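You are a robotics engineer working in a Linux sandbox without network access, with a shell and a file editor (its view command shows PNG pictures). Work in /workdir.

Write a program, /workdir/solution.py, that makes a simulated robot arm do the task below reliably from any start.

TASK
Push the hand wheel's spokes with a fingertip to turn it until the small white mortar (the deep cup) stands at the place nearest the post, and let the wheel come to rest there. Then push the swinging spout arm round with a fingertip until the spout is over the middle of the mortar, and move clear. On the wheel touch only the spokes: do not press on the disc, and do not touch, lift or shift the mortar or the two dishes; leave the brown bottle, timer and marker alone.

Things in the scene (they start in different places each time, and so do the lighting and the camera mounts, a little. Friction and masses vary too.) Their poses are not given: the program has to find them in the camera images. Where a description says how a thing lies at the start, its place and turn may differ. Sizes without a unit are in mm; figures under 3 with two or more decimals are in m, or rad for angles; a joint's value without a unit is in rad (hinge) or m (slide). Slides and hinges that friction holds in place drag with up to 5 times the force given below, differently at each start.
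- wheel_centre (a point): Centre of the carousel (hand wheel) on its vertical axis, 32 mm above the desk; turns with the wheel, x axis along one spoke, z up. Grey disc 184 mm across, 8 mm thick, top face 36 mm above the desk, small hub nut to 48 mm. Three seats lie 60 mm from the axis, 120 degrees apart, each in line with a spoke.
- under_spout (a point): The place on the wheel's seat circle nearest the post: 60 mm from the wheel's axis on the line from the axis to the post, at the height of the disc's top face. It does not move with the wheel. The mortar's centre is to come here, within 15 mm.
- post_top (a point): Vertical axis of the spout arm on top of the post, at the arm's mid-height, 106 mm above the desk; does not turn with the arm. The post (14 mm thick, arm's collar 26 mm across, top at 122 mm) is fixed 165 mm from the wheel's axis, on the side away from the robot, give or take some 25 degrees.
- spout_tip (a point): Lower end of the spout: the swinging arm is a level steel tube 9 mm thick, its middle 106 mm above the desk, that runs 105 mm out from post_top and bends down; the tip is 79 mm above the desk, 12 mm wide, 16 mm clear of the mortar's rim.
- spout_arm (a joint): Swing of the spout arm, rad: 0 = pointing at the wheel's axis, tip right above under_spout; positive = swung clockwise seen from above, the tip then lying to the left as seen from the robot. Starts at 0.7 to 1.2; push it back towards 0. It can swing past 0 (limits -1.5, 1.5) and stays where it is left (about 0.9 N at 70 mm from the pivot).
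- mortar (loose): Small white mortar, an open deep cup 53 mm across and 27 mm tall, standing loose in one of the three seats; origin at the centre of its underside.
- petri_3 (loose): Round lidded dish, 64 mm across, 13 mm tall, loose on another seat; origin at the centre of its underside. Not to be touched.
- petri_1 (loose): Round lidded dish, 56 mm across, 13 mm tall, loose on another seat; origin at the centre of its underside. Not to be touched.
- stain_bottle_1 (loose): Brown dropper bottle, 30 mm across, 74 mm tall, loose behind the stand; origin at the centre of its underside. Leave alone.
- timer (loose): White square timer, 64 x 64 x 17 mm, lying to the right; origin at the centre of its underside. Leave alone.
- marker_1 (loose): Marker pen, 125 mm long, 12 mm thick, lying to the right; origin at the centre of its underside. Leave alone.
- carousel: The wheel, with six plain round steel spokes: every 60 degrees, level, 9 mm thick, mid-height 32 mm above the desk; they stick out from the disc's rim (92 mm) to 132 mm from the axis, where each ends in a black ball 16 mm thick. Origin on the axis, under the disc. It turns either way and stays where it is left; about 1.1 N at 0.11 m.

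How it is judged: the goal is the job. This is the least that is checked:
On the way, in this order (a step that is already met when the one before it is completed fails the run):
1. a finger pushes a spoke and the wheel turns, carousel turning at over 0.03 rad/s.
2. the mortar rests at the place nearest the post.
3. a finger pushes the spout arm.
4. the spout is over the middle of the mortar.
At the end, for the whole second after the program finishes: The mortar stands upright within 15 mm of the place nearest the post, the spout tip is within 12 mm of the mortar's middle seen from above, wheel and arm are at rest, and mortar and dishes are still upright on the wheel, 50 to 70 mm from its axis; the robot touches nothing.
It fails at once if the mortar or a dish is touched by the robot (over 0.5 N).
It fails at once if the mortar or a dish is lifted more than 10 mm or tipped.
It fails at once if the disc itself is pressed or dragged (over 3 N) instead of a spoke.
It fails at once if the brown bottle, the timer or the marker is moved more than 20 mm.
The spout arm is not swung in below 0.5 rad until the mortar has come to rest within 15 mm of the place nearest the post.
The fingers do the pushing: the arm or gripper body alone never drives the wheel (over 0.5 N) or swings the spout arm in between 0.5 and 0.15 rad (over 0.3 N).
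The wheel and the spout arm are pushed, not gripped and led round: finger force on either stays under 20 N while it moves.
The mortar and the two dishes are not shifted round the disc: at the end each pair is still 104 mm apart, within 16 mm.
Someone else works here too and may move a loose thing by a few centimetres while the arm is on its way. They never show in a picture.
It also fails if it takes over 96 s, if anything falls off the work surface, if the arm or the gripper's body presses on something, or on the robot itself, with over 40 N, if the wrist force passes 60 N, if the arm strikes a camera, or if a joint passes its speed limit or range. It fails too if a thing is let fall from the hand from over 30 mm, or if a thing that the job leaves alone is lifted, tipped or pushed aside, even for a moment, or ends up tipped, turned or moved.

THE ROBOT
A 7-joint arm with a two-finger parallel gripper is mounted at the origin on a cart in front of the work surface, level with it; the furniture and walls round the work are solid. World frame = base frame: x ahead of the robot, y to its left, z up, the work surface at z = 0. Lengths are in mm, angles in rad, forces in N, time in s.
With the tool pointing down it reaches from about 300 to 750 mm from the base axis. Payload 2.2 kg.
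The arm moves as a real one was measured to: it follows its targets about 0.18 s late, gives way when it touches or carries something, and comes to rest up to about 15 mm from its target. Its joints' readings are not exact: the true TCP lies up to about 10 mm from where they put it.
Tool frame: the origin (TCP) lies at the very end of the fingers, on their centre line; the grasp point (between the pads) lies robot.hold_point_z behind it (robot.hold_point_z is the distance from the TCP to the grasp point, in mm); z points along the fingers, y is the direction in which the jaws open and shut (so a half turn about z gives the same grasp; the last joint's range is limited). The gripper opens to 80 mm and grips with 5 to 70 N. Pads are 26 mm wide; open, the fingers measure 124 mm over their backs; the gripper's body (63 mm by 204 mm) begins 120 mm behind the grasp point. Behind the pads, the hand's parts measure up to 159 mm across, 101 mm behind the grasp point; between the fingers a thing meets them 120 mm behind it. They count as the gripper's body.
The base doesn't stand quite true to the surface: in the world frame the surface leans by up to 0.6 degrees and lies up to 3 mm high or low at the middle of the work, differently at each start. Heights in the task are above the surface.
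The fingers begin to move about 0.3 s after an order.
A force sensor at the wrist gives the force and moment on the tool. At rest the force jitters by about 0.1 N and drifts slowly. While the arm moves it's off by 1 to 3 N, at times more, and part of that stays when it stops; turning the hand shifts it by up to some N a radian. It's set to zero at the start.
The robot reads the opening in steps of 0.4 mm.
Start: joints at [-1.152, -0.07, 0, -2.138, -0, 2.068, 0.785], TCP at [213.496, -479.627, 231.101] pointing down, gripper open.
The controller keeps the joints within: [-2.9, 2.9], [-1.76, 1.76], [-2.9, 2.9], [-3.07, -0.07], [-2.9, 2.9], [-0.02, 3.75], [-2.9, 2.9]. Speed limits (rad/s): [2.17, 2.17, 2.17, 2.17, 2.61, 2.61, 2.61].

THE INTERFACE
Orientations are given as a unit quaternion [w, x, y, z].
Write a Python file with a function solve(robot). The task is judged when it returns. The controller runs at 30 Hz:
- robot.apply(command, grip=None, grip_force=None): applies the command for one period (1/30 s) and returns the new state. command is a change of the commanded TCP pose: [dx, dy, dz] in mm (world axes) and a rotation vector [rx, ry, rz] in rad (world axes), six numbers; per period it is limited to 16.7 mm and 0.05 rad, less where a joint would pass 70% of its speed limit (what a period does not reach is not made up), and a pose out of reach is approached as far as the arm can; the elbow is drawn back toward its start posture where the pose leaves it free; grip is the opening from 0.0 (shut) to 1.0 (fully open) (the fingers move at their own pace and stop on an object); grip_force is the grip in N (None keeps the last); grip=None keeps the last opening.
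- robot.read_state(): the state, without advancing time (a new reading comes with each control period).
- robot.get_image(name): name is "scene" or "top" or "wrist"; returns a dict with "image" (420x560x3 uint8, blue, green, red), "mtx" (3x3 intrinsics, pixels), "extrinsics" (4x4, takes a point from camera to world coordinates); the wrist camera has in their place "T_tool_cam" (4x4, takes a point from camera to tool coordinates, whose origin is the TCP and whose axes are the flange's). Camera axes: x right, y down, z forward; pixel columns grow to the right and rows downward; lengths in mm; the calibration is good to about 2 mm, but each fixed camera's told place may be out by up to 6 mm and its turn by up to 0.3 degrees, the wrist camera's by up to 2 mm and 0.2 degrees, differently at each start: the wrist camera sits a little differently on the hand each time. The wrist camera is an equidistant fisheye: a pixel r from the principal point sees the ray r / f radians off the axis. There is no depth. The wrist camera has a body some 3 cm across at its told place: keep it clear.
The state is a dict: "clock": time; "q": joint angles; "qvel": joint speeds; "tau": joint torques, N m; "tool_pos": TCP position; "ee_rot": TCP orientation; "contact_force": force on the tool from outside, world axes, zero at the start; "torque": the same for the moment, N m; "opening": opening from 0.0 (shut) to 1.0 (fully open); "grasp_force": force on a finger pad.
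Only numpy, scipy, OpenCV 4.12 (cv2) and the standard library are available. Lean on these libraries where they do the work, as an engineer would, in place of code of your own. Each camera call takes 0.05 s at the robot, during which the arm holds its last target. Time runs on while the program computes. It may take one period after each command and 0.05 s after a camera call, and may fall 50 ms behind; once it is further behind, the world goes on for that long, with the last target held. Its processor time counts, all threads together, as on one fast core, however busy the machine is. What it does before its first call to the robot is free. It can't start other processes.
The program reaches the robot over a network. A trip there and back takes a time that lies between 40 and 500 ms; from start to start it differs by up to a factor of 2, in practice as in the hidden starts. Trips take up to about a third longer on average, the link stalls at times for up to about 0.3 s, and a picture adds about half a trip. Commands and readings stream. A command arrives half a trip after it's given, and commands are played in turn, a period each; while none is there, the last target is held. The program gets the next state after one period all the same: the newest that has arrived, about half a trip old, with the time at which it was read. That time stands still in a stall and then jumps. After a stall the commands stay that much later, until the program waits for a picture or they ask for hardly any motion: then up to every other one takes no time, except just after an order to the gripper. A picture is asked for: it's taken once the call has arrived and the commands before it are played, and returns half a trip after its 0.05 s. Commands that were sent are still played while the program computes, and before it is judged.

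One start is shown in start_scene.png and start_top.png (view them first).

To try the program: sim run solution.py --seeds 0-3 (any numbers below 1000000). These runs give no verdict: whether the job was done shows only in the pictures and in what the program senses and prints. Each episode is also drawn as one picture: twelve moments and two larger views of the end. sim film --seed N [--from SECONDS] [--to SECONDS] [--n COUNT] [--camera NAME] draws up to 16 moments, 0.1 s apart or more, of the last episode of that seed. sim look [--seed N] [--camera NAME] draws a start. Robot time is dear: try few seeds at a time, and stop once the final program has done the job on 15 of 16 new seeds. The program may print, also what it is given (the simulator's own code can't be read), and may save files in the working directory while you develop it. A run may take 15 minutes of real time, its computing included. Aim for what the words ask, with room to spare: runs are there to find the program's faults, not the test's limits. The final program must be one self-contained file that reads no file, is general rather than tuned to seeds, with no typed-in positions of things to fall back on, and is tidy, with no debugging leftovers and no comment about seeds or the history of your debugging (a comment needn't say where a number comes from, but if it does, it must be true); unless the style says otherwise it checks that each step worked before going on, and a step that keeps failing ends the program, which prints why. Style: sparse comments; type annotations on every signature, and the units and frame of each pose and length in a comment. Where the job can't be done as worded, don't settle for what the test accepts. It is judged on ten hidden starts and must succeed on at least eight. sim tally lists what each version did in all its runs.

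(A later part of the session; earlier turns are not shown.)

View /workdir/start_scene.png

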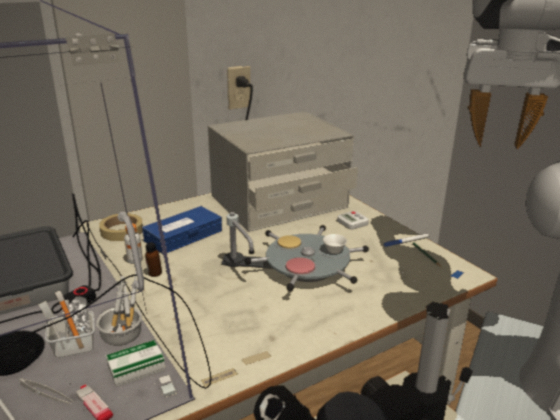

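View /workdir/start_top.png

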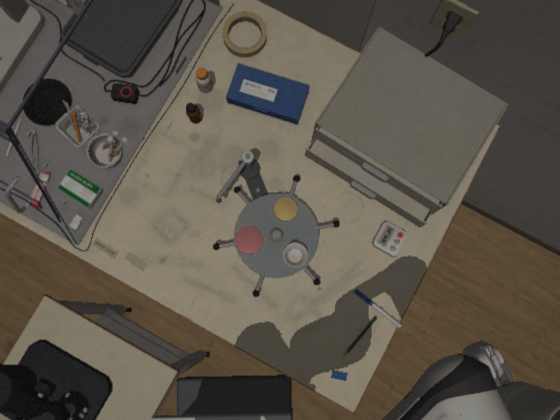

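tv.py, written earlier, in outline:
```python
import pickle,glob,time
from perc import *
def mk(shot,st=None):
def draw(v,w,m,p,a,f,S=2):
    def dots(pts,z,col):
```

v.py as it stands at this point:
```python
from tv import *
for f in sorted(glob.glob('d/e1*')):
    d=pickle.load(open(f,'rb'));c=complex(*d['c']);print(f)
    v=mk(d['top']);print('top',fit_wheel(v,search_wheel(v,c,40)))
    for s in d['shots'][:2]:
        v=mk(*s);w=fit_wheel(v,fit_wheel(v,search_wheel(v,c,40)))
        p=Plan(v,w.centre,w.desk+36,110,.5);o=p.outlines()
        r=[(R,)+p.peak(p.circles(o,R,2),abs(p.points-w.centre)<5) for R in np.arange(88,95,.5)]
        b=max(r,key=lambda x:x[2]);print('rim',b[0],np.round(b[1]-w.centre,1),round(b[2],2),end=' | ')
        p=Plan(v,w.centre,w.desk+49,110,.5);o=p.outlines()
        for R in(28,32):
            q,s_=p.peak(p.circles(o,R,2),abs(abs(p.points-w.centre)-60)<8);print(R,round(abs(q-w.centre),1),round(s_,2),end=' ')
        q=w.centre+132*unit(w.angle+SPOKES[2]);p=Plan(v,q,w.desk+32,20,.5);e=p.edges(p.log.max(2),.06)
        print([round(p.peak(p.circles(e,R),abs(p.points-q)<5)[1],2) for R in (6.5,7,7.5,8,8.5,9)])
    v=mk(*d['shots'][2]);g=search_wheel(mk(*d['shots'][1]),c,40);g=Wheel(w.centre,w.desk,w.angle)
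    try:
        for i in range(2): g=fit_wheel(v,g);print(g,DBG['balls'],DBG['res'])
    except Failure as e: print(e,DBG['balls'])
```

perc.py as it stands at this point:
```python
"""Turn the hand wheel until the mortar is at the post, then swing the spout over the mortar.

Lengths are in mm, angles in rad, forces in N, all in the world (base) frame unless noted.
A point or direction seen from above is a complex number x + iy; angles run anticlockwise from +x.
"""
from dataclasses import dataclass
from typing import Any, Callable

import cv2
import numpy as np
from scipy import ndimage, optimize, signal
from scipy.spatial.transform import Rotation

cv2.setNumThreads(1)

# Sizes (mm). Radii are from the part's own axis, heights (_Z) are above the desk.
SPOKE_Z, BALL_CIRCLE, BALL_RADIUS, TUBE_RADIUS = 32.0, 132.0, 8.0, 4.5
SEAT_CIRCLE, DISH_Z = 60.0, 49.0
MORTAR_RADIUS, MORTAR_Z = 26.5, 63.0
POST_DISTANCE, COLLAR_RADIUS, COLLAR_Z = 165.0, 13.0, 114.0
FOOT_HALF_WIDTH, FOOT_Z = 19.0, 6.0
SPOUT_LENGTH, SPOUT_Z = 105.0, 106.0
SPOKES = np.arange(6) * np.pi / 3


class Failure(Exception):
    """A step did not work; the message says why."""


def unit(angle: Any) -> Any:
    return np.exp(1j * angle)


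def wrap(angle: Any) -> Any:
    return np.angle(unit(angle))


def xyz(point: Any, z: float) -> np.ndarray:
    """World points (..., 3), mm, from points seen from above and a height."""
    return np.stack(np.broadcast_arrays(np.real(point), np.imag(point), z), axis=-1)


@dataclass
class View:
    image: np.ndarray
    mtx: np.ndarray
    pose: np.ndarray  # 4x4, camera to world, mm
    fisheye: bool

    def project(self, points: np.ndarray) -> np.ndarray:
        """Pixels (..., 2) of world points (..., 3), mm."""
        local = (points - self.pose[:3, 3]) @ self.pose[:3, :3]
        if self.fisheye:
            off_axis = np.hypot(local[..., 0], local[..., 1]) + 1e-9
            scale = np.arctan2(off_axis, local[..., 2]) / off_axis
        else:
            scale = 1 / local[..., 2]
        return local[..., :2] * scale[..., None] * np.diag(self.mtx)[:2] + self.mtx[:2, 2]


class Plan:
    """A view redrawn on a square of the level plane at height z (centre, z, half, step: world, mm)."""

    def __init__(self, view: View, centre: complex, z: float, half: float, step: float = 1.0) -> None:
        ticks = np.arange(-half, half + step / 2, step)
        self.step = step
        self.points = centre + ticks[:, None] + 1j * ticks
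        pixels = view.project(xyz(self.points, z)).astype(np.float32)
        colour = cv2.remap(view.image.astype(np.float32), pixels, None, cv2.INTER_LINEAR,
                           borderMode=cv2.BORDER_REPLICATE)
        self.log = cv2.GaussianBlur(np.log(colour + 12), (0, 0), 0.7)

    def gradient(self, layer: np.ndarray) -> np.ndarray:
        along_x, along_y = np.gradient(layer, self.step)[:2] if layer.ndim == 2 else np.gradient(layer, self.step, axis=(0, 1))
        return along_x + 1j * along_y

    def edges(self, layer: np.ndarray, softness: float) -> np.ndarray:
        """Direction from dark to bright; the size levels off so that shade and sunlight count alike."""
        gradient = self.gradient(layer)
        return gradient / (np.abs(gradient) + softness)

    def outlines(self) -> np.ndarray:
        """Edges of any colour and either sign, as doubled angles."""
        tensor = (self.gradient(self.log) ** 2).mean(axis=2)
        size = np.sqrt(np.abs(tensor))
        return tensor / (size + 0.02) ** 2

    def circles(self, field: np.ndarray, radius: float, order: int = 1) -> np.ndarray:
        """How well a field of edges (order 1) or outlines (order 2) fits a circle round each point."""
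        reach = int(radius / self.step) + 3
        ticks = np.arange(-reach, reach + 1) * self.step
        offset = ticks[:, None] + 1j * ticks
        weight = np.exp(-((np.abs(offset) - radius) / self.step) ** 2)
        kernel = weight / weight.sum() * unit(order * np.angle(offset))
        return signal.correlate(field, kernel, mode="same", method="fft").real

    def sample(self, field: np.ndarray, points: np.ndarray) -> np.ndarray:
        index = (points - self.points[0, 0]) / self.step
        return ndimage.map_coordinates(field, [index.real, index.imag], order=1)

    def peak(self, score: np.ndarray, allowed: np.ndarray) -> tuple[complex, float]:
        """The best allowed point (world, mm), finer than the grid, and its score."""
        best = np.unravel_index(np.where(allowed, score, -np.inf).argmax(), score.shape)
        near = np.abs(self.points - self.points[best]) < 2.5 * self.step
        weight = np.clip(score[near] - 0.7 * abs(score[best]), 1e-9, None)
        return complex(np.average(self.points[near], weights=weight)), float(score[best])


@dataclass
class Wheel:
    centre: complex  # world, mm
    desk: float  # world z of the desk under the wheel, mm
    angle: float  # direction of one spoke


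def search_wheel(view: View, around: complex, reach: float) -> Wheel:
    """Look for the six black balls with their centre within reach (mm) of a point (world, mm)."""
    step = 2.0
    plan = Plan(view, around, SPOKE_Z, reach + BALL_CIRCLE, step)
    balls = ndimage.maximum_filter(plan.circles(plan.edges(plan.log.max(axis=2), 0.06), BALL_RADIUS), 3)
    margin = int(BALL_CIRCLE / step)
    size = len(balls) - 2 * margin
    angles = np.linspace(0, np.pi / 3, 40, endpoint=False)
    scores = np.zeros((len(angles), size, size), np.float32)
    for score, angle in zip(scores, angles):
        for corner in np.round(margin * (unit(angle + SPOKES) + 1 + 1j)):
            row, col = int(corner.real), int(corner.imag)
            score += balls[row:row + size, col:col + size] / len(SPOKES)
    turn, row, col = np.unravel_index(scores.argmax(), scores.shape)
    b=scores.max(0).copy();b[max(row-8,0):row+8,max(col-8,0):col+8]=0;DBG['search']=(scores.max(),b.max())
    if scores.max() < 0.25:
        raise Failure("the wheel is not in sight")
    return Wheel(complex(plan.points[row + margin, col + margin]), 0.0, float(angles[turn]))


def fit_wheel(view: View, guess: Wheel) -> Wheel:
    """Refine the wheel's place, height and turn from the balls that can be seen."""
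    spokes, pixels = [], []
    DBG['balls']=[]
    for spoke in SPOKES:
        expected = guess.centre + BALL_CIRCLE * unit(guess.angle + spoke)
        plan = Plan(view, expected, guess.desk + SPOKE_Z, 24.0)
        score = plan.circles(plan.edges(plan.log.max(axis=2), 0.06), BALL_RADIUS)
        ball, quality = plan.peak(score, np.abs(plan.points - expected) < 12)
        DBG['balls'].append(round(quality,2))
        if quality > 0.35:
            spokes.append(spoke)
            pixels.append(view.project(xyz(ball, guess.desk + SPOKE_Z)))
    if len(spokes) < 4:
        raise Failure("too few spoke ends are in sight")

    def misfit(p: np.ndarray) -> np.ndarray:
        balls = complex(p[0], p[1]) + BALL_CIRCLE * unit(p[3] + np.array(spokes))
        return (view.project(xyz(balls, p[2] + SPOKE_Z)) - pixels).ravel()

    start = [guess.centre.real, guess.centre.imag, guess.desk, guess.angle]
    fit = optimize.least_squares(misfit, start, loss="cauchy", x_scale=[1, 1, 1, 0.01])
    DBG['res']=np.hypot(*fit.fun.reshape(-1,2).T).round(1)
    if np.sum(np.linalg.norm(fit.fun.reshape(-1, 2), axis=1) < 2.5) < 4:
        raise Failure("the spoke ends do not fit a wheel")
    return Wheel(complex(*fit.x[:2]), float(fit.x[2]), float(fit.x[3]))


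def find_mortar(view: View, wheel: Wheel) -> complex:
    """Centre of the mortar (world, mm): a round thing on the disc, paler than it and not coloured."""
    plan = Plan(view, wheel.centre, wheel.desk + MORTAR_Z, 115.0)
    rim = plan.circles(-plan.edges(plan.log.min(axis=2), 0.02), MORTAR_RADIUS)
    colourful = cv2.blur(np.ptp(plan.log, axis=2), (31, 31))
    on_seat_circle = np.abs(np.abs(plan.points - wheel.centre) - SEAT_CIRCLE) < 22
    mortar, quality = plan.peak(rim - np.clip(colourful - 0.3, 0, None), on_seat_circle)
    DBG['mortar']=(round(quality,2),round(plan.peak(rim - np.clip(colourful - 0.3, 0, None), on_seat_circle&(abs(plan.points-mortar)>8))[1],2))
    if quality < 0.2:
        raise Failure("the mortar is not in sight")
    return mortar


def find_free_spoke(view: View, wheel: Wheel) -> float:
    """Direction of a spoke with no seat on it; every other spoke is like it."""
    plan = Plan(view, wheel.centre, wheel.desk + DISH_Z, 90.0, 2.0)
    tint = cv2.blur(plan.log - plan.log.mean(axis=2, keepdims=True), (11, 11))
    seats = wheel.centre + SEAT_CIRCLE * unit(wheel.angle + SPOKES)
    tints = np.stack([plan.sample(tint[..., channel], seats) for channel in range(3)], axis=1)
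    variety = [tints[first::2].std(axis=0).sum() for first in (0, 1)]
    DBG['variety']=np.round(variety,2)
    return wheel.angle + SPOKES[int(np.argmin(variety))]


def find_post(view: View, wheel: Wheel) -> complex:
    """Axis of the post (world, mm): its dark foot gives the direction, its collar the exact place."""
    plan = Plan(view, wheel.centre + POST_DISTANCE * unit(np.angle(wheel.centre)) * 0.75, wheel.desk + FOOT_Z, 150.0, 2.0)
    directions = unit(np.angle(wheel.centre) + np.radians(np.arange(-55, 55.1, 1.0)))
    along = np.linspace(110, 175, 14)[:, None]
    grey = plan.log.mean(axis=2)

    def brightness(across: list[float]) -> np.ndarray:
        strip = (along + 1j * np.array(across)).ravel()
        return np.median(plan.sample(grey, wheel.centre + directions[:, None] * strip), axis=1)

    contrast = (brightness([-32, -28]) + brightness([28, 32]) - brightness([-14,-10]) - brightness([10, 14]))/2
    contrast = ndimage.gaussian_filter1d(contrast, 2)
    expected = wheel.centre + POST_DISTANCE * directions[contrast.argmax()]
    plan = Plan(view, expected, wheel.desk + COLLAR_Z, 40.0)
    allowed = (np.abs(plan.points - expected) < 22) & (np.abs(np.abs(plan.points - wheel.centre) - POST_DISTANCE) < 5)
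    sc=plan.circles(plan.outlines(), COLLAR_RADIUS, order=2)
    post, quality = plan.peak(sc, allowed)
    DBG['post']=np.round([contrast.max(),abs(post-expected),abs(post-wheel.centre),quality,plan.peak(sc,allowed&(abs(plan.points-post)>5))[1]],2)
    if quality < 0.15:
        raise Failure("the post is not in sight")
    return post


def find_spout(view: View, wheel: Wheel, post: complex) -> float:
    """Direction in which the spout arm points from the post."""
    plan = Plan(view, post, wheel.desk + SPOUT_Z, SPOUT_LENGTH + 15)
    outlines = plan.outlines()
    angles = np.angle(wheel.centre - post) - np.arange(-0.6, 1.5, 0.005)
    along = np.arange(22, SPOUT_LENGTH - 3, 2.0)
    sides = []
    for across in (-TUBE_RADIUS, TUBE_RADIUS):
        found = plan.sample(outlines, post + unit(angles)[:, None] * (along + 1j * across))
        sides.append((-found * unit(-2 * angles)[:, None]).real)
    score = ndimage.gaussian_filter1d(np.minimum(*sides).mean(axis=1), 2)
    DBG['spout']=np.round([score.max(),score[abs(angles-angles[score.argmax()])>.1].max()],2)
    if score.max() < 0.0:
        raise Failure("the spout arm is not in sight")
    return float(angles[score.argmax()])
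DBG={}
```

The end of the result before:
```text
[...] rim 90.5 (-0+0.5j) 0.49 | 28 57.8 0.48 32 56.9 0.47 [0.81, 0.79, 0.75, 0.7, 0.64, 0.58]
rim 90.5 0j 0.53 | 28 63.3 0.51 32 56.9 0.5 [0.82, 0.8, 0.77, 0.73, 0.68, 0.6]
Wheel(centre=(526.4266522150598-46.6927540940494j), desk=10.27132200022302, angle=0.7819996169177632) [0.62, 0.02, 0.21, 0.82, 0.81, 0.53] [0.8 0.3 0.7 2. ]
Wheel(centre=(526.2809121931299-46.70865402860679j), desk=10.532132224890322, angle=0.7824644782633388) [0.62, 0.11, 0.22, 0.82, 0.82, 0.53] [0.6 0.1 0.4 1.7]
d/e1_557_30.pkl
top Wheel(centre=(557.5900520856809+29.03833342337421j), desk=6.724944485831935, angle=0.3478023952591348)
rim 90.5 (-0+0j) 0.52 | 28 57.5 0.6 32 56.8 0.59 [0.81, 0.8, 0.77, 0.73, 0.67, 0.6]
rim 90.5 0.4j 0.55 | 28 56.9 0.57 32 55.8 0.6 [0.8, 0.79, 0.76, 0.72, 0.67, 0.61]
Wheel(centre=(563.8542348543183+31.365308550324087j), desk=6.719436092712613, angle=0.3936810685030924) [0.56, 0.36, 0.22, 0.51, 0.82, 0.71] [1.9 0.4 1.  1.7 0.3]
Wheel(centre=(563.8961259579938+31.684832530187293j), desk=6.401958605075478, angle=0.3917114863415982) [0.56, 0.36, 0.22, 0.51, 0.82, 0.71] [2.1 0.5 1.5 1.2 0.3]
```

```bash
cd /workdir; sed -i 's/SPOKE_Z, BALL_CIRCLE, BALL_RADIUS, TUBE_RADIUS = 32.0, 132.0, 8.0, 4.5/SPOKE_Z, BALL_CIRCLE, BALL_RADIUS, TUBE_RADIUS = 32.0, 133.7, 7.5, 4.5/; s/    if len(spokes) < 4:/    DBG["obs"]=(spokes,pixels)\n    if len(spokes) < 4:/; s/quality > 0.35/quality > 0.5/' perc.py
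cat > v.py <<'E'
from tv import *
for f in sorted(glob.glob('d/e1*')):
    d=pickle.load(open(f,'rb'));c=complex(*d['c']);print(f)
    v=mk(d['top']);wt=fit_wheel(v,fit_wheel(v,search_wheel(v,c,40)));print('top',wt)
    obs=[]
    for i,s in enumerate(d['shots']):
        v=mk(*s)
        g=search_wheel(v,c,40) if i<2 else Wheel(w.centre-9.5+5j,w.desk,w.angle)
        try: w=fit_wheel(v,fit_wheel(v,g))
        except Failure as e: print(e)
        obs.append((v,s[1]['tool_pos'],*DBG['obs']))
    def res(p,O):
        r=[]
        for v,t,sp,px in O:
            T=np.eye(4);T[:3,:3]=Rotation.from_rotvec(p[4:7]).as_matrix();T[:3,3]=t-T[:3,:3]@t
            u=View(v.image,v.mtx,T@v.pose,True)
            r.append((u.project(xyz(complex(p[0],p[1])+(BALL_CIRCLE if len(p)<8 else p[7])*unit(p[3]+np.array(sp)),p[2]+32))-px).ravel())
        return np.concatenate(r)
    x0=np.r_[c.real,c.imag,0,wt.angle,0,0,0]
    for O,x in((obs,x0),(obs,np.r_[x0,133])):
        r=optimize.least_squares(res,x,args=(O,),loss='cauchy');print(' all',r.x[:3].round(1),np.degrees(r.x[3:7]-[wt.angle,0,0,0]).round(2),r.x[7:],r.fun.std().round(2))
    for o in obs[:2]:
        r=optimize.least_squares(lambda p:res(np.r_[p[:3],wt.angle,p[3:]],[o]),np.delete(x0,3),loss='cauchy');print(' one',r.x[:3].round(1),np.degrees(r.x[3:7]).round(2),r.fun.std().round(2))
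E
python3 v.py
```

```text
d/e1_451_-90.pkl
top Wheel(centre=(456.8416581437087-89.94395745420269j), desk=-17.775503086056148, angle=0.10365578792670871)
 all [468.2 -91.   -2.2] [-0.29  1.55  0.54 -2.27] [] 0.68
 all [ 4.677e+02 -9.240e+01  1.000e-01] [-0.5   1.16  0.55 -2.5 ] [132.93416351] 0.53
 one [466.8 -91.9  -3.5] [ 1.44  0.92 -1.86] 0.16
 one [468.  -92.2  -2.4] [ 1.06  0.86 -2.05] 0.13
d/e1_517_-64.pkl
top Wheel(centre=(517.8264056773116-64.47438315945668j), desk=-6.806073986332506, angle=0.8289707654355503)
 all [518.6 -66.9   5.1] [ 0.03  1.52  0.8  -2.31] [] 0.79
 all [518.4 -68.2   7.2] [-0.22  1.12  0.73 -2.57] [132.88299111] 0.65
 one [518.3 -68.3   5.2] [ 1.3   0.83 -2.19] 0.28
 one [518.6 -70.    6.3] [ 0.31  0.79 -2.37] 0.19
d/e1_523_-48.pkl
top Wheel(centre=(525.3551061957908-46.146825966034896j), desk=-7.652137364861944, angle=0.743188160121363)
the spoke ends do not fit a wheel
 all [529.7 -47.9   5.8] [-0.39  1.55  0.61 -2.32] [] 1.0
 all [529.5 -48.4   6.6] [-0.47  1.4   0.62 -2.41] [133.35317659] 0.98
 one [530.2 -49.1   6.1] [ 1.34  0.61 -1.87] 0.25
 one [529.9 -49.9   6.7] [ 0.74  0.7  -2.  ] 0.15
d/e1_557_30.pkl
top Wheel(centre=(560.4811791812368+31.226579472972166j), desk=-11.45107865025148, angle=0.3485195858420925)
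the spoke ends do not fit a wheel
 all [566.3  30.4   1.4] [-0.13  1.51  0.95 -2.17] [] 0.7
 all [566.   28.9   4.6] [-0.46  1.08  0.92 -2.45] [132.56292059] 0.62
 one [568.9  28.1   1.4] [ 0.97  0.35 -1.89] 0.13
 one [567.9  28.6   1.9] [ 0.93  0.44 -2.04] 0.16
```

```bash
cd /workdir; cat > solution.py <<'E'
"""Turn the hand wheel until the mortar is at the post, then swing the spout over the mortar.

Lengths are in mm, angles in rad, forces in N and times in s, in the world (base) frame unless noted.
A point or direction seen from above is a complex number x + iy; angles run anticlockwise from +x.
"""
from collections import deque
from dataclasses import dataclass, replace
from typing import Any, Callable

import cv2
import numpy as np
from scipy import ndimage, optimize, signal
from scipy.spatial.transform import Rotation

cv2.setNumThreads(1)

# Sizes of the things, mm: radii from the part's own axis, heights (_Z) above the desk.
SPOKE_Z, TUBE_RADIUS = 32.0, 4.5
BALL_CIRCLE, BALL_RADIUS = 133.7, 7.5  # of the black that shows beyond each spoke
SEAT_CIRCLE, DISH_Z = 60.0, 49.0
MORTAR_RADIUS, MORTAR_Z = 26.5, 63.0
POST_DISTANCE, FOOT_Z, COLLAR_RADIUS, COLLAR_Z = 165.0, 6.0, 13.0, 114.0
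SPOUT_LENGTH, SPOUT_Z = 105.0, 106.0
SPOKES = np.arange(6) * np.pi / 3

# The shut fingers, mm: a tube is met DIP above the TCP, where they have these half widths in tool x and y.
DIP, FINGER_HALF_X, FINGER_HALF_Y = 13.0, 11.5, 7.0

# Pushing; lengths in mm.
SPOKE_PUSH_RADIUS, SPOUT_PUSH_RADIUS = 112.0, 72.0  # from the wheel's axis, from the post
LEAD_IN = 15.0  # gap between finger and tube on the way down and up
HOVER = 62.0  # TCP height above a tube's middle before and after a push
SURVEY_Z = 290.0  # TCP height for looking at the whole stand
SECTOR = np.radians([-50.0, 75.0])  # where spokes are pushed, about the direction from wheel to robot
MORTAR_TOLERANCE, SPOUT_TOLERANCE = 5.0, 4.0  # along the circles they move on

RATE = 30.0
TRAVEL_SPEED, PUSH_SPEED, TURN_SPEED = 260.0, 55.0, 0.9  # mean speeds: mm/s, mm/s, rad/s
DESCENT_FORCE, PUSH_FORCE = 8.0, 15.0
ATTEMPTS = 4
LAST_PUSH_TIME = 83.0


class Failure(Exception):
    """A step did not work; the message says why."""


def unit(angle: Any) -> Any:
    return np.exp(1j * angle)


def wrap(angle: Any, period: float = 2 * np.pi) -> Any:
    return (angle + period / 2) % period - period / 2


def xyz(point: Any, z: float) -> np.ndarray:
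    """World points (..., 3), mm, from points seen from above and a world height."""
    return np.stack(np.broadcast_arrays(np.real(point), np.imag(point), z), axis=-1)


@dataclass
class View:
    image: np.ndarray
    mtx: np.ndarray
    pose: np.ndarray  # 4x4, camera to world, mm
    tcp: np.ndarray | None = None  # world, mm; only the wrist camera, a fisheye, has one

    def project(self, points: np.ndarray) -> np.ndarray:
        """Pixels (..., 2) of world points (..., 3), mm."""
        local = (points - self.pose[:3, 3]) @ self.pose[:3, :3]
        if self.tcp is None:
            scale = 1 / local[..., 2]
        else:
            off_axis = np.hypot(local[..., 0], local[..., 1]) + 1e-9
            scale = np.arctan2(off_axis, local[..., 2]) / off_axis
        return local[..., :2] * scale[..., None] * np.diag(self.mtx)[:2] + self.mtx[:2, 2]

    def turned(self, rotvec: np.ndarray) -> "View":
        """The same picture with the hand turned about its TCP (world axes, rad)."""
        turn = np.eye(4)
        turn[:3, :3] = Rotation.from_rotvec(rotvec).as_matrix()
        turn[:3, 3] = self.tcp - turn[:3, :3] @ self.tcp
        return replace(self, pose=turn @ self.pose)


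class Plan:
    """A view redrawn on a square of the level plane at height z (centre, z, half, step: world, mm)."""

    def __init__(self, view: View, centre: complex, z: float, half: float, step: float = 1.0) -> None:
        ticks = np.arange(-half, half + step / 2, step)
        self.step = step
        self.points = centre + ticks[:, None] + 1j * ticks
        pixels = view.project(xyz(self.points, z)).astype(np.float32)
        colour = cv2.remap(view.image.astype(np.float32), pixels, None, cv2.INTER_LINEAR,
                           borderMode=cv2.BORDER_REPLICATE)
        self.log = cv2.GaussianBlur(np.log(colour + 12), (0, 0), 0.7)

    def gradient(self, layer: np.ndarray) -> np.ndarray:
        along_x, along_y = np.gradient(layer, self.step, axis=(0, 1))
        return along_x + 1j * along_y

    def edges(self, layer: np.ndarray, softness: float) -> np.ndarray:
        """Direction from dark to bright; the size levels off so that shade and light count alike."""
        gradient = self.gradient(layer)
        return gradient / (np.abs(gradient) + softness)

    def outlines(self) -> np.ndarray:
        """Edges of any colour and either sign, as doubled angles."""
        tensor = (self.gradient(self.log) ** 2).mean(axis=2)
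        return tensor / (np.sqrt(np.abs(tensor)) + 0.02) ** 2

    def circles(self, field: np.ndarray, radius: float, order: int = 1) -> np.ndarray:
        """How well edges (order 1) or outlines (order 2) fit a circle of this radius (mm) round each point."""
        reach = int(radius / self.step) + 3
        ticks = np.arange(-reach, reach + 1) * self.step
        offset = ticks[:, None] + 1j * ticks
        weight = np.exp(-((np.abs(offset) - radius) / self.step) ** 2)
        kernel = weight / weight.sum() * unit(order * np.angle(offset))
        return signal.correlate(field, kernel, mode="same", method="fft").real

    def balls(self) -> np.ndarray:
        return self.circles(self.edges(self.log.max(axis=2), 0.06), BALL_RADIUS)

    def sample(self, field: np.ndarray, points: np.ndarray) -> np.ndarray:
        """The field at these points (world, mm)."""
        index = (points - self.points[0, 0]) / self.step
        return ndimage.map_coordinates(field, [index.real, index.imag], order=1, mode="nearest")

    def peak(self, score: np.ndarray, allowed: np.ndarray) -> tuple[complex, float]:
        """The best allowed point (world, mm), finer than the grid, and its score."""
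        best = np.unravel_index(np.where(allowed, score, -np.inf).argmax(), score.shape)
        near = np.abs(self.points - self.points[best]) < 2.5 * self.step
        weight = np.clip(score[near] - 0.7 * abs(score[best]), 1e-9, None)
        return complex(np.average(self.points[near], weights=weight)), float(score[best])


@dataclass
class Wheel:
    centre: complex  # world, mm
    desk: float  # world z of the desk under the wheel, mm
    angle: float  # direction of one spoke

    def balls(self) -> np.ndarray:
        """The six spoke ends (6, 3), world, mm."""
        return xyz(self.centre + BALL_CIRCLE * unit(self.angle + SPOKES), self.desk + SPOKE_Z)


@dataclass
class Stand:
    wheel: Wheel  # its angle is that of a spoke with no seat
    mortar: complex  # world, mm
    post: complex  # world, mm
    spout: float  # direction in which the spout arm points

    def wheel_turn(self) -> float:
        """The turn that brings the mortar to the post."""
        return float(np.angle((self.post - self.wheel.centre) / (self.mortar - self.wheel.centre)))

    def spout_turn(self) -> float:
        """The swing that brings the spout over the mortar."""
        return float(wrap(np.angle(self.mortar - self.post) - self.spout))


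def search_wheel(view: View, around: complex, reach: float) -> Wheel:
    """Look for six black balls in a ring whose centre is within reach (mm) of a point (world, mm)."""
    plan = Plan(view, around, SPOKE_Z, reach + BALL_CIRCLE, 2.0)
    balls = ndimage.maximum_filter(plan.balls(), 3)
    margin = round(BALL_CIRCLE / plan.step)
    size = len(balls) - 2 * margin
    angles = np.linspace(0, np.pi / 3, 40, endpoint=False)
    scores = np.zeros((len(angles), size, size), np.float32)
    for score, angle in zip(scores, angles):
        for corner in np.round(margin * (unit(angle + SPOKES) + 1 + 1j)):
            row, col = int(corner.real), int(corner.imag)
            score += balls[row:row + size, col:col + size] / len(SPOKES)
    if scores.max() < 0.35:
        raise Failure("the wheel is not in sight")
    turn, row, col = np.unravel_index(scores.argmax(), scores.shape)
    return Wheel(complex(plan.points[row + margin, col + margin]), 0.0, float(angles[turn]))


def find_balls(view: View, guess: Wheel) -> tuple[list[int], np.ndarray]:
    """Which spoke ends can be seen near where they are expected, and their pixels."""
    seen, pixels = [], []
    for index, (x, y, z) in enumerate(guess.balls()):
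        plan = Plan(view, complex(x, y), z, 26.0)
        ball, quality = plan.peak(plan.balls(), np.abs(plan.points - complex(x, y)) < 15)
        if quality > 0.5:
            seen.append(index)
            pixels.append(view.project(xyz(ball, z)))
    if len(seen) < 3:
        raise Failure("too few spoke ends are in sight")
    return seen, np.array(pixels)


def fit_wheel(view: View, guess: Wheel) -> Wheel:
    seen, pixels = find_balls(view, guess)

    def wheel(p: np.ndarray) -> Wheel:
        return Wheel(guess.centre + complex(p[0], p[1]), guess.desk + p[2], guess.angle + p[3] / BALL_CIRCLE)

    fit = optimize.least_squares(lambda p: (view.project(wheel(p).balls()[seen]) - pixels).ravel(),
                                 np.zeros(4), loss="cauchy", f_scale=1.5)
    if np.sum(np.linalg.norm(fit.fun.reshape(-1, 2), axis=1) < 3.0) < max(3, len(seen) - 1):
        raise Failure("the spoke ends do not fit a wheel")
    return wheel(fit.x)


def hand_error(view: View, guess: Wheel, true_angle: float) -> np.ndarray:
    """Error of the hand's told orientation (world axes, rad), from a level wheel whose turn is known."""
    seen, pixels = find_balls(view, guess)
    angle = guess.angle + wrap(true_angle - guess.angle, np.pi / 3)

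    def misfit(p: np.ndarray) -> np.ndarray:
        wheel = Wheel(guess.centre + complex(p[0], p[1]), guess.desk + p[2], angle)
        in_picture = view.turned(np.radians(p[3:])).project(wheel.balls()[seen]) - pixels
        return np.append(in_picture, 0.1 * p[3:])

    return np.radians(optimize.least_squares(misfit, np.zeros(6), loss="cauchy").x[3:])


def find_mortar(view: View, wheel: Wheel) -> complex:
    """Centre of the mortar (world, mm): a round thing on the disc, paler than it and not coloured."""
    plan = Plan(view, wheel.centre, wheel.desk + MORTAR_Z, 115.0)
    rim = plan.circles(-plan.edges(plan.log.min(axis=2), 0.02), MORTAR_RADIUS)
    colourful = cv2.blur(np.ptp(plan.log, axis=2), (31, 31))
    on_disc = np.abs(np.abs(plan.points - wheel.centre) - SEAT_CIRCLE) < 22
    mortar, quality = plan.peak(rim - np.clip(colourful - 0.3, 0, None), on_disc)
    if quality < 0.25:
        raise Failure("the mortar is not in sight")
    return mortar


def find_free_spoke(view: View, wheel: Wheel) -> float:
    """Direction of a spoke with no seat: every other spoke has only bare disc behind it."""
    plan = Plan(view, wheel.centre, wheel.desk + DISH_Z, 90.0, 2.0)
    tint = cv2.blur(plan.log - plan.log.mean(axis=2, keepdims=True), (11, 11))
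    seats = wheel.centre + SEAT_CIRCLE * unit(wheel.angle + SPOKES)
    tints = np.stack([plan.sample(tint[..., channel], seats) for channel in range(3)], axis=1)
    variety = [tints[first::2].std(axis=0).sum() for first in (0, 1)]
    return wheel.angle + SPOKES[np.argmin(variety)]


def find_post(view: View, wheel: Wheel) -> complex:
    """Axis of the post (world, mm): its dark foot gives the direction, its collar the exact place."""
    plan = Plan(view, wheel.centre, wheel.desk + FOOT_Z, 190.0, 2.0)
    grey = plan.log.mean(axis=2)
    directions = unit(np.angle(wheel.centre) + np.radians(np.arange(-55, 56)))

    def brightness(across: float) -> np.ndarray:
        strip = (np.linspace(110, 175, 14)[:, None] + 1j * (across + np.array([-2, 2]))).ravel()
        return np.median(plan.sample(grey, wheel.centre + directions[:, None] * strip), axis=1)

    contrast = brightness(-30) + brightness(30) - brightness(-12) - brightness(12)
    expected = wheel.centre + POST_DISTANCE * directions[ndimage.gaussian_filter1d(contrast, 2).argmax()]
    plan = Plan(view, expected, wheel.desk + COLLAR_Z, 40.0)
    allowed = (np.abs(plan.points - expected) < 22) & (np.abs(np.abs(plan.points - wheel.centre) - POST_DISTANCE) < 4)
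    post, quality = plan.peak(plan.circles(plan.outlines(), COLLAR_RADIUS, order=2), allowed)
    if quality < 0.15:
        raise Failure("the post is not in sight")
    return post


def find_spout(view: View, wheel: Wheel, post: complex) -> float:
    """Direction in which the spout arm points: two parallel outlines running out from the post."""
    plan = Plan(view, post, wheel.desk + SPOUT_Z, SPOUT_LENGTH + 15)
    outlines = plan.outlines()
    angles = np.angle(wheel.centre - post) - np.arange(-0.6, 1.5, 0.005)
    directions = unit(angles)[:, None]
    along = np.arange(22, SPOUT_LENGTH - 3, 2.0)
    sides = [(-plan.sample(outlines, post + directions * (along + 1j * across)) / directions ** 2).real
             for across in (-TUBE_RADIUS, TUBE_RADIUS)]
    score = ndimage.gaussian_filter1d(np.minimum(*sides).mean(axis=1), 2)
    if score.max() < 0.1:
        raise Failure("the spout arm is not in sight")
    return float(angles[score.argmax()])


def hand_pose(tcp: complex, z: float, yaw: float, lean: float = 0.0) -> np.ndarray:
    """TCP (world, mm), direction of tool x, and how far the hand leans back from that direction."""
    return np.array([tcp.real, tcp.imag, z, yaw, lean])


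def orientation(pose: np.ndarray) -> Rotation:
    return Rotation.from_euler("ZYX", [pose[3], -pose[4], np.pi])


class Arm:
    """Streams hand poses (see hand_pose) with the fingers shut, and trims out the arm's sag."""

    def __init__(self, robot: Any) -> None:
        self.robot = robot
        self.state = robot.read_state()
        self.sent_pos = np.array(self.state["tool_pos"])  # world, mm
        self.sent_rot = Rotation.from_quat(self.state["ee_rot"], scalar_first=True)
        self.pose = np.array([*self.sent_pos, self.sent_rot.as_euler("ZYX")[0], 0.0])
        self.trim = np.zeros(3)  # added to the TCP's target; world, mm
        self.hand_error = np.zeros(3)  # world axes, rad

    def step(self, pose: np.ndarray) -> None:
        pos, rot = pose[:3] + self.trim, orientation(pose)
        command = np.append(pos - self.sent_pos, (rot * self.sent_rot.inv()).as_rotvec())
        self.state = self.robot.apply(command, grip=0.0, grip_force=20.0)
        self.pose, self.sent_pos, self.sent_rot = pose, pos, rot

    def follow(self, path: Callable[[float], np.ndarray], speed: float, force_limit: float = np.inf) -> None:
        """Run along poses path(0..1) at a mean speed (mm/s); stop if the force changes by force_limit."""
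        poses = np.array([path(share) for share in np.linspace(0, 1, 200)])
        length = np.linalg.norm(np.diff(poses[:, :3], axis=0), axis=1).sum()
        duration = max(length / speed, np.ptp(poses[:, 3:], axis=0).max() / TURN_SPEED, 0.45)
        count = int(duration * RATE)
        pace = np.minimum(np.minimum(np.arange(1, count + 1), np.arange(count, 0, -1)), 0.5 * RATE)
        unloaded = self.state["contact_force"]
        for share in np.cumsum(pace) / pace.sum():
            self.step(path(share))
            if np.linalg.norm(self.state["contact_force"] - unloaded) > force_limit:
                raise Failure("the finger met more resistance than it should")
            misses = poses[:, :3] - self.state["tool_pos"]
            nearest = np.linalg.norm(misses, axis=1).argmin()
            if speed <= PUSH_SPEED and nearest > 0:
                self.trim += np.clip(misses[nearest], -5, 5) / RATE

    def move(self, goal: np.ndarray, speed: float = TRAVEL_SPEED, force_limit: float = np.inf) -> None:
        start = self.pose
        self.follow(lambda share: start + share * (goal - start), speed, force_limit)

    def rest(self) -> None:
        """Hold the pose until fresh readings show the arm standing still."""
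        recent = deque(maxlen=6)
        for count in range(int(2.5 * RATE)):
            self.step(self.pose)
            if not recent or self.state["clock"] > recent[-1][0]:
                recent.append((self.state["clock"], self.state["tool_pos"]))
            if count > 0.6 * RATE and len(recent) == recent.maxlen and np.linalg.norm(recent[-1][1] - recent[0][1]) < 0.4:
                return

    def settle(self, tolerance: float) -> None:
        """Bring the TCP to rest within tolerance (mm) of its target, as far as two trims can."""
        for _ in range(2):
            self.rest()
            miss = self.pose[:3] - self.state["tool_pos"]
            if np.linalg.norm(miss) < tolerance:
                return
            self.trim += miss * min(1.0, 10.0 / np.linalg.norm(miss))
        self.rest()

    def look(self) -> View:
        shot = self.robot.get_image("wrist")
        self.state = self.robot.read_state()
        tool = np.eye(4)
        tool[:3, :3] = Rotation.from_quat(self.state["ee_rot"], scalar_first=True).as_matrix()
        tool[:3, 3] = self.state["tool_pos"]
        return View(shot["image"], shot["mtx"], tool @ shot["T_tool_cam"], tool[:3, 3]).turned(self.hand_error)


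@dataclass
class Stroke:
    """One push on a level tube that swings about a vertical axis."""

    pivot: complex  # world, mm
    z: float  # world height of the tube's middle, mm
    radius: float  # where along the tube it is pushed, mm
    start: float  # the tube's direction before the push
    end: float  # and after it
    yaw: float | None = None  # None: the hand turns with the tube and meets it with its flat side
    lean: float = 0.0

    def pose(self, angle: float, gap: float = 0.0, lift: float = 0.0) -> np.ndarray:
        """Hand pose behind the tube at this angle, gap (mm) short of touching and raised by lift (mm)."""
        yaw = angle - np.pi / 2 if self.yaw is None else self.yaw
        reach = (abs(np.sin(angle - yaw)) * FINGER_HALF_X + abs(np.cos(angle - yaw)) * FINGER_HALF_Y
                 + TUBE_RADIUS) / np.cos(self.lean)
        finger = self.pivot + unit(angle) * (self.radius - 1j * np.sign(self.end - self.start) * (reach + gap))
        tcp = finger + DIP * np.tan(self.lean) * unit(yaw)
        return hand_pose(tcp, self.z - DIP + (lift and DIP + lift), yaw, self.lean)

    def hover(self) -> np.ndarray:
        return self.pose(self.start, LEAD_IN, HOVER)

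    def run(self, arm: Arm) -> None:
        """From the hover pose: down, round, back off and up again."""
        first = self.start - np.sign(self.end - self.start) * LEAD_IN / self.radius
        try:
            arm.move(self.pose(first), PUSH_SPEED, DESCENT_FORCE)
            arm.follow(lambda share: self.pose(first + share * (self.end - first)), PUSH_SPEED, PUSH_FORCE)
            arm.settle(2.0)
        except Failure:
            arm.move(np.append(arm.state["tool_pos"], arm.pose[3:]))
            raise
        else:
            arm.move(self.pose(self.end, LEAD_IN))
        finally:
            arm.move(np.array([*arm.pose[:2], self.z + HOVER, *arm.pose[3:]]), 2 * PUSH_SPEED)


def go_to_survey(arm: Arm, centre: complex) -> None:
    """Hold the wrist camera high over the wheel at centre (world, mm), with post and spout in sight."""
    yaw = np.radians(75)
    arm.move(hand_pose(centre + 25 * unit(np.angle(centre)) - 50 * unit(yaw), SURVEY_Z, yaw))
    arm.rest()


def survey(arm: Arm, centre: complex) -> Stand:
    """Measure the stand round the wheel at about centre (world, mm), shifting the view if that fails."""
    for shift in (0, 25, -25j):
        go_to_survey(arm, centre + shift)
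        view = arm.look()
        try:
            wheel = fit_wheel(view, search_wheel(view, centre, 40.0))
            wheel.angle = find_free_spoke(view, wheel)
            post = find_post(view, wheel)
            return Stand(wheel, find_mortar(view, wheel), post, find_spout(view, wheel, post))
        except Failure as failure:
            reason = failure
    raise reason


def locate(robot: Any, arm: Arm) -> complex:
    """Find the wheel's centre (world, mm) from above, go there and calibrate the hand's orientation."""
    shot = robot.get_image("top")
    top = View(shot["image"], shot["mtx"], shot["extrinsics"])
    origin, axis = top.pose[:3, 3], top.pose[:3, 2]
    middle = origin - axis * origin[2] / axis[2]
    wheel = search_wheel(top, complex(*middle[:2]), 330.0)
    true_angle = fit_wheel(top, wheel).angle
    go_to_survey(arm, wheel.centre)
    view = arm.look()
    arm.hand_error = hand_error(view, search_wheel(view, wheel.centre, 40.0), true_angle)
    return wheel.centre


def next_spoke_stroke(wheel: Wheel, turn: float) -> Stroke:
    """As much of the turn as one seatless spoke can give within the sector that faces the robot."""
    low, high = np.angle(wheel.centre) + np.pi + SECTOR
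    pitch = 2 * np.pi / 3
    start = low + (wheel.angle - low) % pitch if turn > 0 else high - (high - wheel.angle) % pitch
    end = start + turn
    if not low - 0.1 < end < high + 0.1:
        end = np.clip(end, low, high)
    return Stroke(wheel.centre, wheel.desk + SPOKE_Z, SPOKE_PUSH_RADIUS, start, end)


def turn_wheel(arm: Arm, stand: Stand) -> None:
    """Make the whole turn, taking a close look at the wheel before each stroke."""
    wheel, turn = stand.wheel, stand.wheel_turn()
    while abs(turn) > 1e-6:
        stroke = next_spoke_stroke(wheel, turn)
        arm.move(stroke.hover())
        arm.rest()
        seen = fit_wheel(arm.look(), wheel)
        stroke = replace(stroke, pivot=seen.centre, z=seen.desk + SPOKE_Z,
                         start=stroke.start + seen.angle - wheel.angle)
        planned = stroke.end - stroke.start + seen.angle - wheel.angle
        arm.move(stroke.hover())
        stroke.run(arm)
        wheel, turn = replace(seen, angle=stroke.end), turn - planned


def spout_stroke(stand: Stand, overshoot: float) -> Stroke:
    """Push the spout over the mortar, allowing for the overshoot (rad) of the push before."""
    # The further left the post stands, the more the hand leans away from the enclosure there.
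    lean = np.radians(np.interp(np.degrees(np.angle(stand.post)), [-8, 4], [8, 28]))
    start = stand.spout - overshoot
    return Stroke(stand.post, stand.wheel.desk + SPOUT_Z, SPOUT_PUSH_RADIUS, start, start + stand.spout_turn(),
                  np.radians(60), lean)


def check_may_push(arm: Arm, attempt: int, job: str, miss: float) -> None:
    """End the program if a job that is still off by miss (mm) has used up its attempts or the time."""
    if attempt >= ATTEMPTS or arm.state["clock"] > LAST_PUSH_TIME:
        raise Failure(f"{job} is still {miss:.0f} mm off after {attempt} attempts and {arm.state['clock']:.0f} s")


def place_mortar(arm: Arm, centre: complex) -> Stand:
    """Turn the wheel at centre (world, mm) until the mortar is seen at the post."""
    attempt = 0
    stand = survey(arm, centre)
    while (miss := abs(stand.wheel_turn()) * SEAT_CIRCLE) > MORTAR_TOLERANCE:
        check_may_push(arm, attempt, "the mortar", miss)
        attempt += 1
        try:
            turn_wheel(arm, stand)
        except Failure as failure:
            print(f"Turning the wheel: {failure}.")
        stand = survey(arm, centre)
    return stand


def place_spout(arm: Arm, stand: Stand) -> Stand:
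    """Swing the arm until the spout is seen over the mortar."""
    attempt, overshoot = 0, 0.0
    while (miss := abs(stand.spout_turn()) * SPOUT_LENGTH) > SPOUT_TOLERANCE:
        check_may_push(arm, attempt, "the spout", miss)
        attempt += 1
        stroke = spout_stroke(stand, overshoot)
        try:
            arm.move(stroke.hover())
            arm.settle(3.0)
            stroke.run(arm)
        except Failure as failure:
            print(f"Swinging the spout: {failure}.")
        stand = survey(arm, stand.wheel.centre)
        if abs(wrap(stand.spout - stroke.end)) < 0.15:
            overshoot = wrap(stand.spout - stroke.end)
    return stand


def solve(robot: Any) -> None:
    arm = Arm(robot)
    try:
        stand = place_spout(arm, place_mortar(arm, locate(robot, arm)))
    except Failure as failure:
        print(f"Stopped: {failure}.")
        return
    place = stand.wheel.centre + SEAT_CIRCLE * unit(np.angle(stand.post - stand.wheel.centre))
    tip = stand.post + SPOUT_LENGTH * unit(stand.spout)
    print(f"Finished: the mortar is {abs(stand.mortar - place):.1f} mm from its place "
          f"and the spout {abs(tip - stand.mortar):.1f} mm from the mortar's middle.")
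E
cat > hook.py <<'E'

import pickle as _pk, time as _tm
_REC=dict(views=[],log=[],stands=[],ev=[]);_A=[]
_look=Arm.look
def _l(s):
    v=_look(s);_REC['views'].append((s.state['clock'],v.image,v.mtx,v.pose,v.tcp));return v
Arm.look=_l
_step=Arm.step
def _s(s,p):
    _step(s,p);_A[:]=[s];_REC['log'].append(np.r_[s.state['clock'],p,s.state['tool_pos'],s.state['contact_force'],s.trim,s.state['q']])
Arm.step=_s
_sv=survey
def survey(arm,c):
    s=_sv(arm,c);w=s.wheel
    _REC['stands'].append((len(_REC['views'])-1,w.centre,w.desk,w.angle,s.mortar,s.post,s.spout))
    print('t%.1f survey c %.1f,%.1f z %.1f ang %.3f | mortar r %.1f rel %.1f turn %.1f deg | post r %.1f dir %.1f | swing %.3f miss %.1f'%(arm.state['clock'],w.centre.real,w.centre.imag,w.desk,w.angle,abs(s.mortar-w.centre),np.degrees(wrap(np.angle(s.mortar-w.centre)-w.angle-np.pi/3,2*np.pi/3)),np.degrees(s.wheel_turn()),abs(s.post-w.centre),np.degrees(np.angle(s.post-w.centre)),wrap(np.angle(w.centre-s.post)-s.spout),s.spout_turn()*105))
    return s
_fw=fit_wheel
def fit_wheel(v,g):
    w=_fw(v,g)
    if v.tcp is not None and v.tcp[2]<200: print('   close: d',np.round(w.centre-g.centre,1),'dz %.1f da %.1f'%(w.desk-g.desk,np.degrees(w.angle-g.angle)))
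    return w
_run=Stroke.run
def _r(s,arm):
    n=len(_REC['log']);t=arm.state['clock']
    try:_run(s,arm)
    finally:
        L=np.array(_REC['log'][n:]);low=L[L[:,8]<s.z-4];r=np.abs(low[:,6]+1j*low[:,7]-s.pivot) if len(low) else np.zeros(1)
        _REC['ev'].append((n,len(_REC['log']),s.pivot,s.z))
        print('   stroke t%.1f-%.1f %.0f->%.0f lean %.0f r %.1f..%.1f dip max %.1f med %.1f F %.1f q7 %.2f trim'%(t,arm.state['clock'],np.degrees(s.start),np.degrees(s.end),np.degrees(s.lean),r.min(),r.max(),s.z-L[:,8].min(),s.z-np.median(low[:,8]),np.linalg.norm(L[:,9:12]-L[0,9:12],axis=1).max(),L[:,-1].min()),arm.trim.round(1))
Stroke.run=_r
_solve=solve
def solve(robot):
    try:_solve(robot)
    finally:
        print('hand err',np.degrees(_A[0].hand_error).round(2))
        c=_REC['stands'][0][1] if _REC['stands'] else 0j
        _pk.dump(_REC,open('d/r_%d_%d_%d.pkl'%(_tm.time(),c.real,c.imag),'wb'))
E
cat solution.py hook.py > dev.py; sim run dev.py --seeds 0,8
```

```text
seed 0: ran (46.63 s, 0.13 s of it while the program computed)
  peaks (forces smoothed over 0.04 s; joint_speed as a share of its limit): {'wrist_N': 5.92, 'joint_speed': 0.6}
  printed:
    t5.5 survey c 519.7,-75.0 z 4.1 ang 1.876 | mortar r 59.6 rel 0.1 turn 43.9 deg | post r 167.4 dir -28.5 | swing 0.755 miss 112.9
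       close: d (1.2+4.5j) dz 4.9 da 0.8
       stroke t8.3-13.1 228->247 lean 0 r 111.7..115.5 dip max 13.9 med 12.8 F 3.6 q7 -2.28 trim [ 5.1 -6.7 -1. ]
       close: d (-0.4-0.2j) dz -2.5 da 2.4
       stroke t16.8-21.8 129->151 lean 0 r 110.4..115.7 dip max 19.5 med 13.5 F 3.1 q7 -0.27 trim [-7.2 -6.7  3.7]
    t23.9 survey c 520.3,-75.3 z 4.2 ang 0.601 | mortar r 59.6 rel -0.7 turn -2.4 deg | post r 166.9 dir -28.6 | swing 0.755 miss 76.9
       stroke t27.3-33.7 108->150 lean 8 r 63.0..80.6 dip max 17.3 med 12.0 F 6.4 q7 -0.57 trim [-15.4  -3.9  -1.8]
    t35.5 survey c 519.9,-75.2 z 3.9 ang 0.599 | mortar r 59.8 rel -0.7 turn -2.2 deg | post r 167.3 dir -28.5 | swing -0.030 miss -5.4
       stroke t38.5-43.4 150->147 lean 8 r 68.9..75.5 dip max 17.8 med 13.6 F 4.4 q7 -0.66 trim [ 0.2 12.5 -2.7]
    t45.2 survey c 520.1,-75.2 z 4.9 ang 0.597 | mortar r 59.6 rel -0.4 turn -2.3 deg | post r 166.8 dir -28.5 | swing 0.025 miss 0.2
    Finished: the mortar is 2.5 mm from its place and the spout 2.4 mm from the mortar's middle.
    hand err [ 1.1   0.1  -2.04]
seed 8: ran (66.84 s, 0.07 s of it while the program computed)
  peaks (forces smoothed over 0.04 s; joint_speed as a share of its limit): {'wrist_N': 7.27, 'joint_speed': 0.56}
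  printed:
    t5.8 survey c 564.9,25.6 z 1.0 ang 0.347 | mortar r 59.8 rel 34.1 turn -85.4 deg | post r 167.4 dir 28.6 | swing 0.745 miss 41.3
       close: d (1.7+4j) dz 1.7 da 0.5
       stroke t8.2-12.8 140->133 lean 0 r 107.8..117.5 dip max 13.6 med 12.8 F 2.7 q7 -0.03 trim [ 6.1  2.  -2.2]
       close: d (-1-1.7j) dz 2.9 da -0.1
       stroke t16.5-23.4 252->175 lean 0 r 108.0..115.7 dip max 20.7 med 13.1 F 8.1 q7 -2.29 trim [-6.9  5.   3.5]
    t25.3 survey c 565.3,25.2 z 1.7 ang 0.951 | mortar r 60.2 rel 35.6 turn -1.4 deg | post r 167.3 dir 28.8 | swing 0.750 miss 77.3
       stroke t28.2-34.3 -194->-152 lean 28 r 57.4..80.9 dip max 21.2 med 9.4 F 8.0 q7 -0.80 trim [-10.8 -11.6  -6.1]
    t36.0 survey c 564.6,25.4 z 1.4 ang 0.952 | mortar r 60.1 rel 35.3 turn -1.0 deg | post r 167.7 dir 28.9 | swing -0.100 miss -11.5
       stroke t39.0-44.2 -152->-158 lean 28 r 60.8..74.0 dip max 13.6 med 10.4 F 6.2 q7 -0.79 trim [-14.3   7.3  -0.1]
    t46.0 survey c 565.0,25.7 z 1.4 ang 0.951 | mortar r 60.2 rel 35.3 turn -1.1 deg | post r 167.3 dir 28.7 | swing -0.060 miss -7.4
       stroke t49.0-54.1 -154->-158 lean 28 r 59.3..74.5 dip max 14.2 med 12.3 F 3.8 q7 -0.78 trim [-10.1   3.9   1.4]
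    t55.8 survey c 564.9,25.4 z 1.1 ang 0.952 | mortar r 60.3 rel 35.5 turn -1.3 deg | post r 167.6 dir 28.7 | swing -0.055 miss -7.1
       stroke t58.7-63.7 -155->-159 lean 28 r 59.5..74.4 dip max 13.6 med 12.1 F 4.0 q7 -0.79 trim [-10.3   4.1   1.4]
    t65.5 survey c 564.8,25.4 z 1.1 ang 0.952 | mortar r 60.4 rel 35.3 turn -1.1 deg | post r 167.7 dir 28.7 | swing -0.055 miss -6.9
    Stopped: the spout is still 7 mm off after 4 attempts and 65 s.
    hand err [ 1.5   0.92 -1.81]
seed 0 drawn, picture: /workdir/pics/film_8_0.png
seed 8 drawn, picture: /workdir/pics/film_8_8.png
2 run
```

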